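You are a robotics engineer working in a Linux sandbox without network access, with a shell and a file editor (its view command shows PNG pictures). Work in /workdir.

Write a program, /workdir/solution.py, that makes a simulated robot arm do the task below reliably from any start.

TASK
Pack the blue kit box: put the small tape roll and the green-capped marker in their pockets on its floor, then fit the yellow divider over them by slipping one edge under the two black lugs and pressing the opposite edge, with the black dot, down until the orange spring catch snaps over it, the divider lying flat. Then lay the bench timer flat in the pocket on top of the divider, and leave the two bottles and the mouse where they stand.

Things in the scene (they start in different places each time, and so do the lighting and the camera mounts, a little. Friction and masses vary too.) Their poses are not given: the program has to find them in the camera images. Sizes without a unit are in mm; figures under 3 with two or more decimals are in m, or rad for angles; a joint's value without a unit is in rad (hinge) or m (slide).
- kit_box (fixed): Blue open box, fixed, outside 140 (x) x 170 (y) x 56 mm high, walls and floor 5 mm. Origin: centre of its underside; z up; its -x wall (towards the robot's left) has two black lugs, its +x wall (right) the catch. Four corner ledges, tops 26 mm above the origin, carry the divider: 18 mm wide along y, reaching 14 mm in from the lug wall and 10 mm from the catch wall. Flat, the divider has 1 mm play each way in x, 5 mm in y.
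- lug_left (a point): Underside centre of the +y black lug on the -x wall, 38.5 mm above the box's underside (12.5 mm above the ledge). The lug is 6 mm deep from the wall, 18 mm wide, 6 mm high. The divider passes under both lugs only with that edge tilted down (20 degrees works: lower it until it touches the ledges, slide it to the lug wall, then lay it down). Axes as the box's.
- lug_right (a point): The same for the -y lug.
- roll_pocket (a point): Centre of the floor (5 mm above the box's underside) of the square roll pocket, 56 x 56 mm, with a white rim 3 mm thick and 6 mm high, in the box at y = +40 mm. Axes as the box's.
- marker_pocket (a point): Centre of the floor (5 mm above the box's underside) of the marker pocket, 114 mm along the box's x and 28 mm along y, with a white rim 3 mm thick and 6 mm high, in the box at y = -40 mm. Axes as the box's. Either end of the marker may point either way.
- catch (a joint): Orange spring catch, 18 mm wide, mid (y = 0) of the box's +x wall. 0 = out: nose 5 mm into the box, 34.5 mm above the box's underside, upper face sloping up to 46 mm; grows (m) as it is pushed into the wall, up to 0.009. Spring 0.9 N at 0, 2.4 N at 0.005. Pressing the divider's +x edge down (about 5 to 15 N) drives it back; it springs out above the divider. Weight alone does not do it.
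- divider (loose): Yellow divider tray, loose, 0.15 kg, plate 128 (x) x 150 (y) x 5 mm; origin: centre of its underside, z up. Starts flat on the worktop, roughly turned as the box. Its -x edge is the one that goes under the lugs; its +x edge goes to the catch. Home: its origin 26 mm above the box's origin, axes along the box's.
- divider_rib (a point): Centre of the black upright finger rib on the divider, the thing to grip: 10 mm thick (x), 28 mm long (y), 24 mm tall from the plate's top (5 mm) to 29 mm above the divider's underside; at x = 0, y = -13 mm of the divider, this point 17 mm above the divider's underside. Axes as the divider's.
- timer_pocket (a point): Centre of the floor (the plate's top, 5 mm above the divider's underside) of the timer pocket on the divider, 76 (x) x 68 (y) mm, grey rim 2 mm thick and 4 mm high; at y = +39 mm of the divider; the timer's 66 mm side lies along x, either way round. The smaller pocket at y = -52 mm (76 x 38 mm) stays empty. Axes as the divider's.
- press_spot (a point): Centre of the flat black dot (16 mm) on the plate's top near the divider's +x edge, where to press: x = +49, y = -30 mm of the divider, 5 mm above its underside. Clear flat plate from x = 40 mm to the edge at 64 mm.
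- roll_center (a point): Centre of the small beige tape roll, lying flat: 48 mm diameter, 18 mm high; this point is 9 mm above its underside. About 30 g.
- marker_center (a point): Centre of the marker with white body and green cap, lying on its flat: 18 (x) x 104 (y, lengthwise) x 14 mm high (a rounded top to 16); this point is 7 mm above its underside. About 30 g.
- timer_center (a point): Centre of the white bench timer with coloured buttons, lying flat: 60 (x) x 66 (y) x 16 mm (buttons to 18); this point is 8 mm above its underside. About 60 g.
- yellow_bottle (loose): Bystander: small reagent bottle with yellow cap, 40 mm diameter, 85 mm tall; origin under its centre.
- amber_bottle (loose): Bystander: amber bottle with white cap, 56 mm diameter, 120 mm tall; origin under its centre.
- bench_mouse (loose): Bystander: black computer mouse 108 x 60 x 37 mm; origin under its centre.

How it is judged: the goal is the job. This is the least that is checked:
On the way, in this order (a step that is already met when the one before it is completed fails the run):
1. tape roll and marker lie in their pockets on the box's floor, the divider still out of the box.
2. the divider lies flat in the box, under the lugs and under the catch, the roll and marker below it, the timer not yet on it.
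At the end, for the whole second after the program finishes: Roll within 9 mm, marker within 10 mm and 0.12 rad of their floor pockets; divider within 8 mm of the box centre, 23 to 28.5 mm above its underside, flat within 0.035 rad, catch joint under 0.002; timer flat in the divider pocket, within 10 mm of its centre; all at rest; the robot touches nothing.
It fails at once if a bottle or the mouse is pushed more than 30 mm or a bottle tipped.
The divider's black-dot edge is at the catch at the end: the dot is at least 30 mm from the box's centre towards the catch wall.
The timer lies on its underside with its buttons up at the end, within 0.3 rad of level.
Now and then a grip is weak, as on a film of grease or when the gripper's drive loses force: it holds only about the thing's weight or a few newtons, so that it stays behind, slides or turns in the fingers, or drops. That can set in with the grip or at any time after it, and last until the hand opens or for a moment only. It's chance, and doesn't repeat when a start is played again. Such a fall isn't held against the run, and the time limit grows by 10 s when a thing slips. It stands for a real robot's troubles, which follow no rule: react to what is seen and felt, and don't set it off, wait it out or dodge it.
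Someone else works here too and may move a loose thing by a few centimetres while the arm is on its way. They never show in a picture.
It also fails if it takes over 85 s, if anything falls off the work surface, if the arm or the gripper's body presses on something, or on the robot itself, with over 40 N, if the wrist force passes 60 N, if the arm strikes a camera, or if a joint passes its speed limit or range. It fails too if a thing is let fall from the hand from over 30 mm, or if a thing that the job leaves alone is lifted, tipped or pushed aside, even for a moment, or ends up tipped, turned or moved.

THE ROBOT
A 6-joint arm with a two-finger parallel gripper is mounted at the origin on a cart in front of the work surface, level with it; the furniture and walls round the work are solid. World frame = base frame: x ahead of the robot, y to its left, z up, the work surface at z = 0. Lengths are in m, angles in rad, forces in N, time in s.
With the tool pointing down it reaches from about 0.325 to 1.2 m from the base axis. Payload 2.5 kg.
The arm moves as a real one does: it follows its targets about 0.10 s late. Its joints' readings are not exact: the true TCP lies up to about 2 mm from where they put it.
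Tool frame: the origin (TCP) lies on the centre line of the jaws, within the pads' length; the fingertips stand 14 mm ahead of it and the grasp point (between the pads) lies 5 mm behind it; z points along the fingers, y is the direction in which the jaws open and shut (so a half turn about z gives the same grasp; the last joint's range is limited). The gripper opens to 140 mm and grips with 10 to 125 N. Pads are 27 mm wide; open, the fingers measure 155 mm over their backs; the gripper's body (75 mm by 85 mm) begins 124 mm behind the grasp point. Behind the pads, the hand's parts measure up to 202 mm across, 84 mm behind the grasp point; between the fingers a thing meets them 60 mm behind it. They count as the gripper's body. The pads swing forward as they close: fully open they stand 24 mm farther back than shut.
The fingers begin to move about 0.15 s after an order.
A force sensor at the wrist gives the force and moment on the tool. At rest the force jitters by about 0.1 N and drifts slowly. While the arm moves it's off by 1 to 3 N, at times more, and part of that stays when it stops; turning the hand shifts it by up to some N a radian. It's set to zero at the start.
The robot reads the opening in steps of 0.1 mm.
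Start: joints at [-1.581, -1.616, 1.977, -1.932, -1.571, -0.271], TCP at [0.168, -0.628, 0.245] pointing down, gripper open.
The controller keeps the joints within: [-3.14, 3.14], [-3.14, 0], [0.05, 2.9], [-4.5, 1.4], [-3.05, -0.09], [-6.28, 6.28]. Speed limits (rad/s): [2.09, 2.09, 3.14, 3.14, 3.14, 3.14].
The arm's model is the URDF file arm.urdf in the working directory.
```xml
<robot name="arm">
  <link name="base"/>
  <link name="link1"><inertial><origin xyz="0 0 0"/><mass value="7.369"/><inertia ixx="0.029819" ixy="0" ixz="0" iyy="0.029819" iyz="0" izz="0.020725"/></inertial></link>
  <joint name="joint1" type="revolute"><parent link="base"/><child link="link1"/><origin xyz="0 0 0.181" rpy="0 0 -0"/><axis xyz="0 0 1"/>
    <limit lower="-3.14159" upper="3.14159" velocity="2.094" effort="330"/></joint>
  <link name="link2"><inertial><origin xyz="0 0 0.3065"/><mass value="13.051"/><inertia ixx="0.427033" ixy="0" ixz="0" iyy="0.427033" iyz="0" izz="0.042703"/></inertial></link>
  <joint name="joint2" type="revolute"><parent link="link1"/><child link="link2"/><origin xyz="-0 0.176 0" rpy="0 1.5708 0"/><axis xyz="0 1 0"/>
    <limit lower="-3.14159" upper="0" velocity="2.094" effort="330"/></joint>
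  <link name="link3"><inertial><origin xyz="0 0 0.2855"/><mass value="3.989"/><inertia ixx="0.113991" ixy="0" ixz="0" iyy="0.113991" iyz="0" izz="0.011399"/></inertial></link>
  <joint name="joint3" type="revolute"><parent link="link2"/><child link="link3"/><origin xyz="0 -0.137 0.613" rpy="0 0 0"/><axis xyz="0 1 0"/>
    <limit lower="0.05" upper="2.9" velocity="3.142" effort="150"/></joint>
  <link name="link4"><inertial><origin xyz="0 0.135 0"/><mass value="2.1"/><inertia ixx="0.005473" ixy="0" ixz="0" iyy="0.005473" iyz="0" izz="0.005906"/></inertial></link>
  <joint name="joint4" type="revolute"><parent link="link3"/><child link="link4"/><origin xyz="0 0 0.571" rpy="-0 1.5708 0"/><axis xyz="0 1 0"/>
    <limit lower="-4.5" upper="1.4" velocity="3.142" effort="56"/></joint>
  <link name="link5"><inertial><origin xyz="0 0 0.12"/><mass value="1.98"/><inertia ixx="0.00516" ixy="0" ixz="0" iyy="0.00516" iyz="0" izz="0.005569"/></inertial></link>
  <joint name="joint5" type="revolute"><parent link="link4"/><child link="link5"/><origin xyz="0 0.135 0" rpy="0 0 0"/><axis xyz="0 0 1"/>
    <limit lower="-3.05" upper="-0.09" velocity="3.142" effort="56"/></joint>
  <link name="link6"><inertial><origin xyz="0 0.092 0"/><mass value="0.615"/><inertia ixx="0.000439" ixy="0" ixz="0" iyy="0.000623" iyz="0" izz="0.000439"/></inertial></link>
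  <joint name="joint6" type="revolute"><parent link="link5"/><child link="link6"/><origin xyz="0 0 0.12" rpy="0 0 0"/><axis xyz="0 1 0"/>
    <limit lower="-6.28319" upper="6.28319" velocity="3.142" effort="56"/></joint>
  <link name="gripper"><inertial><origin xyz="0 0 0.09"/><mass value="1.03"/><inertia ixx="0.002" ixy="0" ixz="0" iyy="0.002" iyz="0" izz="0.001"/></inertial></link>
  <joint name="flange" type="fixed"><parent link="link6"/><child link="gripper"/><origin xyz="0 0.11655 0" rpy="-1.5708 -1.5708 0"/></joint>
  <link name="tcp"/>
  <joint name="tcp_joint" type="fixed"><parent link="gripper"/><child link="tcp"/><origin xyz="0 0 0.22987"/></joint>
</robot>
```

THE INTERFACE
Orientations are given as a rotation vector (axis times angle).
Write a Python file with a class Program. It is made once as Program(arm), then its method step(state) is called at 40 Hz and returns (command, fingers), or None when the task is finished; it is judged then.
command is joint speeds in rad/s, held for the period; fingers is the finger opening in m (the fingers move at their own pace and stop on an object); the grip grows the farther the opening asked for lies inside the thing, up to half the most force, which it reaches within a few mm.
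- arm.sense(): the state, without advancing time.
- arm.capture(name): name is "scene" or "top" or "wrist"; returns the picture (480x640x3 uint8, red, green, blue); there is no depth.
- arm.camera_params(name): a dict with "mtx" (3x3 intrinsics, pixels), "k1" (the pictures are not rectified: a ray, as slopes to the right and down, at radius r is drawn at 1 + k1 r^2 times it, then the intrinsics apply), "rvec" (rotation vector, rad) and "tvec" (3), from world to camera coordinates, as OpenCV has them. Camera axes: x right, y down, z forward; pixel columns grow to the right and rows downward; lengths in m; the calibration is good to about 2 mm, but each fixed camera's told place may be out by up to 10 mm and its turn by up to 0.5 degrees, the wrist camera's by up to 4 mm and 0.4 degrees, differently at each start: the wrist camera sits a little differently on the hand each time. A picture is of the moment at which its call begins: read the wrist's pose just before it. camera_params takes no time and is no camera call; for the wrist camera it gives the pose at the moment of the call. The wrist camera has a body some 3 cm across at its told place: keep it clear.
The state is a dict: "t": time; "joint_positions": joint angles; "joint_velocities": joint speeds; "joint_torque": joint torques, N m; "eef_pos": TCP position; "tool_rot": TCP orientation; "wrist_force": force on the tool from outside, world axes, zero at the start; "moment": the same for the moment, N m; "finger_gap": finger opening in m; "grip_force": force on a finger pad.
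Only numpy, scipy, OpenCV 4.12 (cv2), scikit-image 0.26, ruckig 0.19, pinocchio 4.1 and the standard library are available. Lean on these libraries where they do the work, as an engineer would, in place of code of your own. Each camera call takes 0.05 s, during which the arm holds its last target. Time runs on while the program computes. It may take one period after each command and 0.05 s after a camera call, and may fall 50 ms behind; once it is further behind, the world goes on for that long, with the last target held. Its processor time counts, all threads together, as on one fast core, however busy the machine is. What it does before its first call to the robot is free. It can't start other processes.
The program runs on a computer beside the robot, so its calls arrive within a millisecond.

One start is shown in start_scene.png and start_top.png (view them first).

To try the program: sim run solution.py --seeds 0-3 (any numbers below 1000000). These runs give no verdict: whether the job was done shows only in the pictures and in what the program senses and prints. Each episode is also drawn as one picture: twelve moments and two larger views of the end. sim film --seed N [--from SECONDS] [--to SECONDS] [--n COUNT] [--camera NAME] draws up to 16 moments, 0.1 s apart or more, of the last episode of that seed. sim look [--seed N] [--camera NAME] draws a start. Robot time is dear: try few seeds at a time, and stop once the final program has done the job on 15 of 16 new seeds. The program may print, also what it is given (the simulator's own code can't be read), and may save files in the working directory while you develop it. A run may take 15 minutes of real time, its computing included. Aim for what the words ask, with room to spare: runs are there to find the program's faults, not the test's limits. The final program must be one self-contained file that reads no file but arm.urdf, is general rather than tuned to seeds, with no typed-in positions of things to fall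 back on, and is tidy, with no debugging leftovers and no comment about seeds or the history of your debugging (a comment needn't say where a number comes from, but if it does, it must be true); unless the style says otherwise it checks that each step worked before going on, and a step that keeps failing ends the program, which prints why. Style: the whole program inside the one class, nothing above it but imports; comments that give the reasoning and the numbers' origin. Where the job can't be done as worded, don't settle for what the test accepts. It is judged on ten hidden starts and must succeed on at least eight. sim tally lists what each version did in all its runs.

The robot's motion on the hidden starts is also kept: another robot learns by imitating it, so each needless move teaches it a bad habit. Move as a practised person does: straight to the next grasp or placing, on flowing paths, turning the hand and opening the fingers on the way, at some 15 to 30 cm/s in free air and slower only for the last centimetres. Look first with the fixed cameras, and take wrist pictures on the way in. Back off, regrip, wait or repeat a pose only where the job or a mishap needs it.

```bash
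cd /workdir; ls -la; sim --help; nproc
```

View /workdir/start_scene.png

View /workdir/start_top.png

```text
total 884
drwxr-xr-x  3 agent agent   4096 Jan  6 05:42 .
drwxr-xr-x 23 root  root    4096 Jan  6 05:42 ..
-rw-r--r--  1 agent agent   2862 Jan  1  1970 arm.urdf
drwxr-xr-x  2 agent agent   4096 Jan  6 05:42 pics
-rw-r--r--  1 agent agent 505770 Jan  1  1970 start_scene.png
-rw-r--r--  1 agent agent 378946 Jan  1  1970 start_top.png
usage: sim [-h] {run,look,film,tally} ...

positional arguments:
  {run,look,film,tally}

options:
  -h, --help            show this help message and exit
4
```

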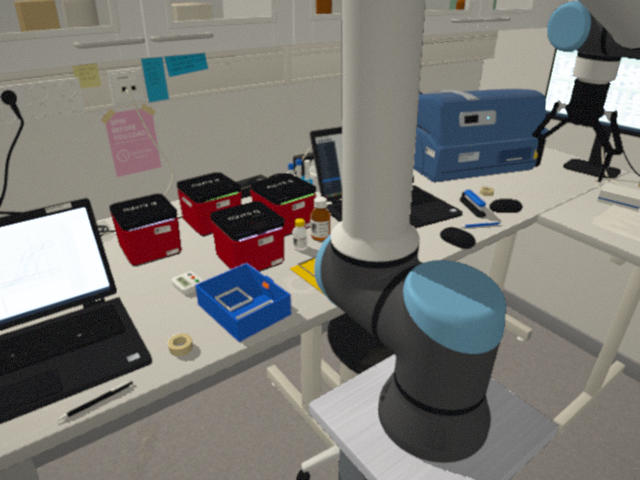

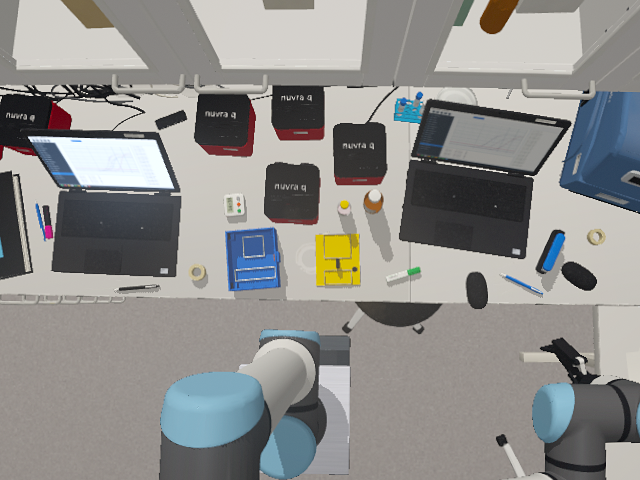

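```bash
cd /workdir; for c in run look film tally; do sim $c --help; done; ls pics; cat arm.urdf | head -5; for s in 1 2 3 4 5 6; do sim look --seed $s --camera top; done; sim look --seed 1 --camera wrist; ls pics
```

```text
usage: sim run [-h] [--seeds SEEDS] [--film] program

positional arguments:
  program

options:
  -h, --help     show this help message and exit
  --seeds SEEDS
  --film
usage: sim look [-h] [--seed SEED] [--camera CAMERA]

options:
  -h, --help       show this help message and exit
  --seed SEED
  --camera CAMERA
usage: sim film [-h] [--seed SEED] [--from START] [--to STOP] [--n N]
                [--camera CAMERA]

options:
  -h, --help       show this help message and exit
  --seed SEED
  --from START
  --to STOP
  --n N
  --camera CAMERA
usage: sim tally [-h] [program]

positional arguments:
  program

options:
  -h, --help  show this help message and exit
<robot name="arm">
  <link name="base"/>
  <link name="link1"><inertial><origin xyz="0 0 0"/><mass value="7.369"/><inertia ixx="0.029819" ixy="0" ixz="0" iyy="0.029819" iyz="0" izz="0.020725"/></inertial></link>
  <joint name="joint1" type="revolute"><parent link="base"/><child link="link1"/><origin xyz="0 0 0.181" rpy="0 0 -0"/><axis xyz="0 0 1"/>
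    <limit lower="-3.14159" upper="3.14159" velocity="2.094" effort="330"/></joint>
picture: /workdir/pics/look_1.png
picture: /workdir/pics/look_2.png
picture: /workdir/pics/look_3.png
picture: /workdir/pics/look_4.png
picture: /workdir/pics/look_5.png
picture: /workdir/pics/look_6.png
picture: /workdir/pics/look_7.png
look_1.png
look_2.png
look_3.png
look_4.png
look_5.png
look_6.png
look_7.png
```

```bash
cd /workdir; python3 -c "
import cv2,numpy as np
ims=[cv2.imread(f'pics/look_{i}.png') for i in range(1,8)]
print([i.shape for i in ims])
c=[cv2.resize(i[150:330,140:520],None,fx=2,fy=2,interpolation=cv2.INTER_CUBIC) for i in ims[:6]]
cv2.imwrite('m.png',np.vstack([np.hstack(c[i:i+2]) for i in (0,2,4)]))"
```

View /workdir/m.png

View /workdir/pics/look_7.png

```text
[(480, 640, 3), (480, 640, 3), (480, 640, 3), (480, 640, 3), (480, 640, 3), (480, 640, 3), (480, 640, 3)]
```

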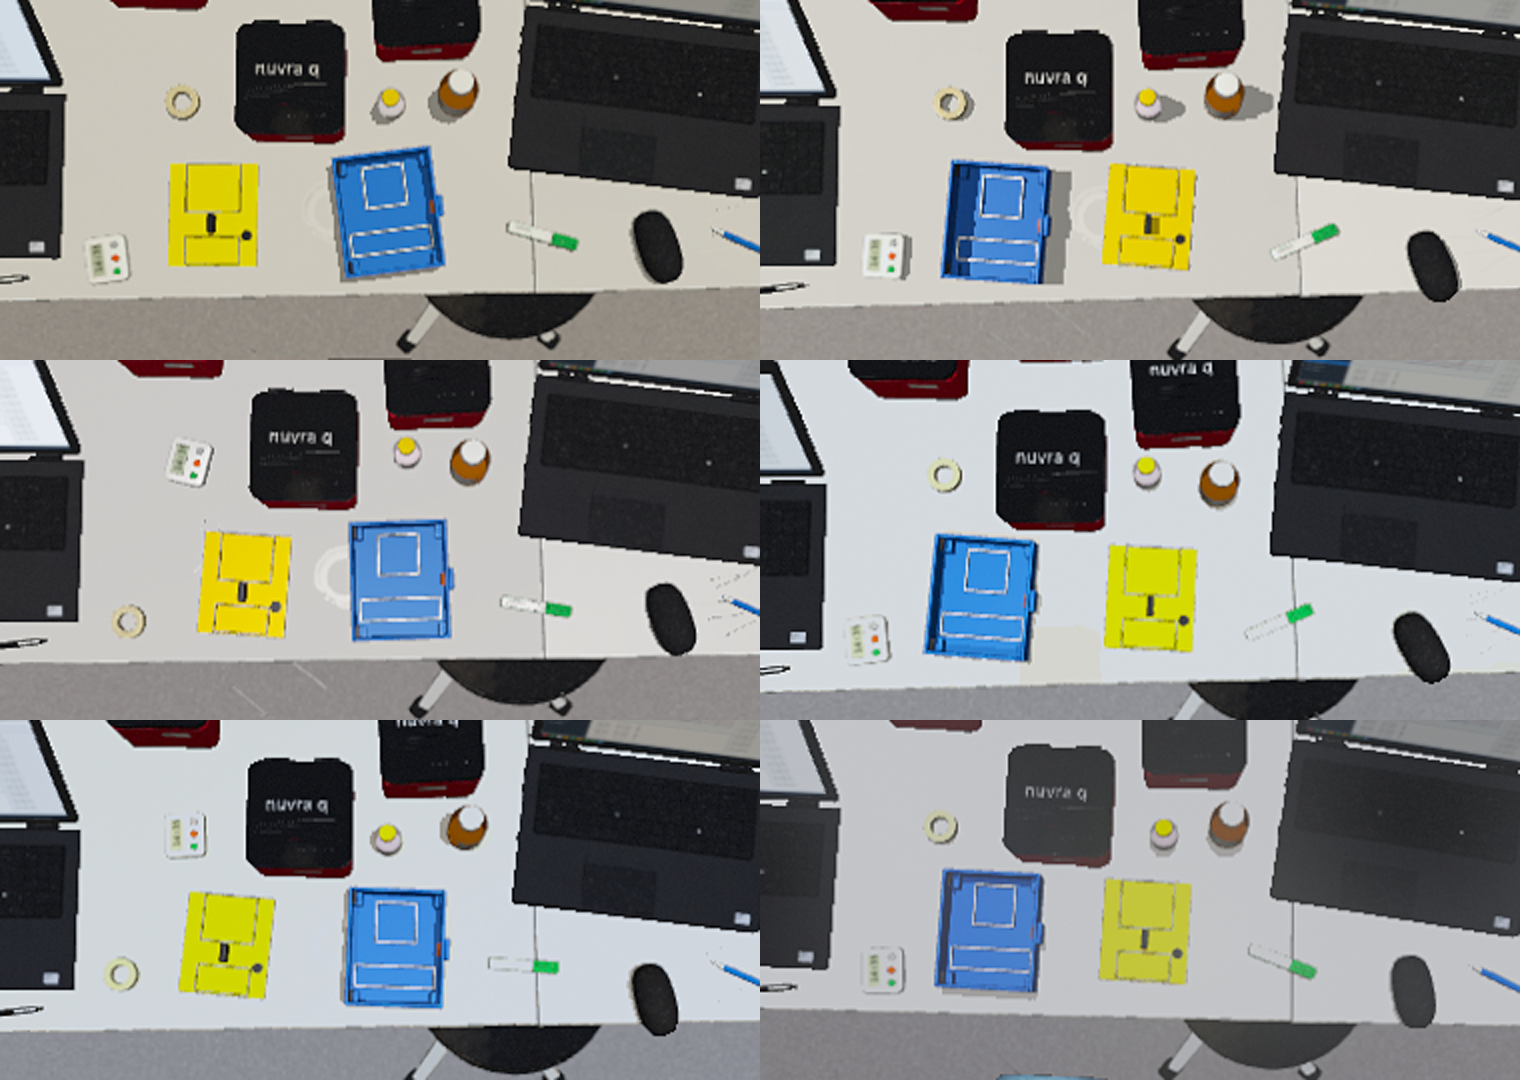

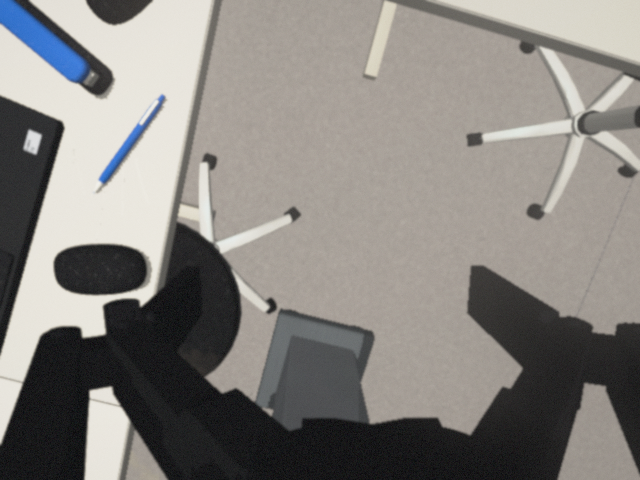

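```bash
cd /workdir; mkdir -p d; cat > probe.py <<'E'
import numpy as np, cv2, pickle, time, os
from scipy.spatial.transform import Rotation as R
class Program:
    def __init__(s, arm):
        s.arm=arm
    def step(s, st):
        np.set_printoptions(precision=4,suppress=True)
        print(st)
        d={'st':st}
        T=R.from_rotvec(st['tool_rot']).as_matrix()
        print(T)
        for n in ('scene','top','wrist'):
            p=s.arm.camera_params(n); d[n]=(p,s.arm.capture(n))
            Rm=R.from_rotvec(np.ravel(p['rvec'])).as_matrix(); c=-Rm.T@np.ravel(p['tvec'])
            print(n,p,c,'\n',Rm.T)
            if n=='wrist': print(T.T@(c-st['eef_pos']),'\n',T.T@Rm.T)
        pickle.dump(d,open('d/probe_%d.pkl'%len(os.listdir('d')),'wb'))
        return None
E
sim run probe.py --seeds 1-2; ls d pics
```

```text
seed 1: ran (1.45 s)
  peaks (forces smoothed over 0.04 s; joint_speed as a share of its limit): {'wrist_N': 0.03, 'joint_speed': 0.0}
  printed:
    {'t': 0.0, 'joint_positions': array([-1.581 , -1.6163,  1.9774, -1.9319, -1.5708, -0.271 ]), 'joint_velocities': array([-0.0006,  0.0004, -0.0023,  0.0004,  0.0013,  0.0023]), 'joint_torque': array([  0.014 , -40.1757, -44.6537,  -4.2778,   0.023 ,   0.0133]), 'eef_pos': array([ 0.1676, -0.628 ,  0.2452]), 'tool_rot': array([ 2.4914, -1.9137,  0.    ]), 'wrist_force': array([0., 0., 0.]), 'moment': array([0.0085, 0.0057, 0.0032]), 'grip_force': 0.0, 'finger_gap': 0.139956}
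    [[ 0.2578 -0.9662 -0.    ]
     [-0.9662 -0.2578 -0.    ]
     [ 0.      0.     -1.    ]]
    scene {'mtx': array([[470.1839,   0.    , 316.1311],
           [  0.    , 470.1839, 237.448 ],
           [  0.    ,   0.    ,   1.    ]]), 'k1': -0.059185413430820774, 'rvec': array([ 1.071 , -2.1469,  1.2155]), 'tvec': array([0.2374, 0.283 , 0.7934])} [-0.2908  0.508   0.6507] 
     [[-0.5983 -0.4064  0.6906]
     [-0.8012  0.3108 -0.5113]
     [-0.0068 -0.8592 -0.5116]]
    top {'mtx': array([[468.5533,   0.    , 334.3227],
           [  0.    , 468.5533, 244.0052],
           [  0.    ,   0.    ,   1.    ]]), 'k1': -0.041990372148583366, 'rvec': array([ 2.1575, -2.1989,  0.0984]), 'tvec': array([-0.1014,  0.484 ,  1.3187])} [ 0.3654 -0.1053  1.356 ] 
     [[-0.0191 -0.996   0.087 ]
     [-0.9998  0.0188 -0.0039]
     [ 0.0023 -0.0871 -0.9962]]
    wrist {'mtx': array([[399.1561,   0.    , 308.4071],
           [  0.    , 399.1561, 238.8569],
           [  0.    ,   0.    ,   1.    ]]), 'k1': -0.020166691998070623, 'rvec': array([-0.403 ,  3.0755,  0.3093]), 'tvec': array([0.0168, 0.6107, 0.5882])} [ 0.1997 -0.6872  0.455 ] 
     [[-0.9663 -0.2526 -0.0497]
     [-0.2575  0.9469  0.1926]
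     [-0.0016  0.1989 -0.98  ]]
    [ 0.0655 -0.0158 -0.2098] 
     [[-0.0004 -0.98   -0.1989]
     [ 1.     -0.0001 -0.0016]
     [ 0.0016 -0.1989  0.98  ]]
seed 2: ran (1.45 s)
  peaks (forces smoothed over 0.04 s; joint_speed as a share of its limit): {'wrist_N': 0.03, 'joint_speed': 0.0}
  printed:
    {'t': 0.0, 'joint_positions': array([-1.581 , -1.6163,  1.9774, -1.9319, -1.5708, -0.271 ]), 'joint_velocities': array([-0.0008, -0.0011,  0.0012,  0.0014,  0.0002, -0.0016]), 'joint_torque': array([  0.0109, -40.1884, -44.6613,  -4.2803,   0.0084,  -0.0104]), 'eef_pos': array([ 0.1676, -0.628 ,  0.2452]), 'tool_rot': array([ 2.4914, -1.9137, -0.    ]), 'wrist_force': array([0., 0., 0.]), 'moment': array([-0.0001,  0.0012,  0.0009]), 'grip_force': 0.0, 'finger_gap': 0.139956}
    [[ 0.2579 -0.9662 -0.    ]
     [-0.9662 -0.2579 -0.    ]
     [-0.      0.     -1.    ]]
    scene {'mtx': array([[470.1839,   0.    , 316.1311],
           [  0.    , 470.1839, 237.448 ],
           [  0.    ,   0.    ,   1.    ]]), 'k1': -0.059185413430820774, 'rvec': array([ 1.0684, -2.1611,  1.218 ]), 'tvec': array([0.2008, 0.2781, 0.8086])} [-0.3147  0.4913  0.6565] 
     [[-0.6065 -0.4104  0.681 ]
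     [-0.7951  0.3147 -0.5185]
     [-0.0015 -0.8559 -0.5172]]
    top {'mtx': array([[468.5533,   0.    , 334.3227],
           [  0.    , 468.5533, 244.0052],
           [  0.    ,   0.    ,   1.    ]]), 'k1': -0.041990372148583366, 'rvec': array([ 2.1292, -2.1948,  0.1131]), 'tvec': array([-0.0942,  0.5087,  1.3424])} [ 0.3552 -0.1147  1.3894] 
     [[-0.0299 -0.9935  0.1098]
     [-0.9995  0.0305  0.0038]
     [-0.0071 -0.1096 -0.9939]]
    wrist {'mtx': array([[399.1561,   0.    , 308.4071],
           [  0.    , 399.1561, 238.8569],
           [  0.    ,   0.    ,   1.    ]]), 'k1': -0.020166691998070623, 'rvec': array([-0.403 ,  3.0755,  0.3093]), 'tvec': array([0.0168, 0.6107, 0.5882])} [ 0.1997 -0.6872  0.455 ] 
     [[-0.9663 -0.2526 -0.0497]
     [-0.2575  0.9469  0.1926]
     [-0.0016  0.1989 -0.98  ]]
    [ 0.0655 -0.0158 -0.2098] 
     [[-0.0004 -0.98   -0.1989]
     [ 1.     -0.0001 -0.0016]
     [ 0.0016 -0.1989  0.98  ]]
2 run
d:
probe_0.pkl
probe_1.pkl

pics:
look_1.png
look_2.png
look_3.png
look_4.png
look_5.png
look_6.png
look_7.png
```

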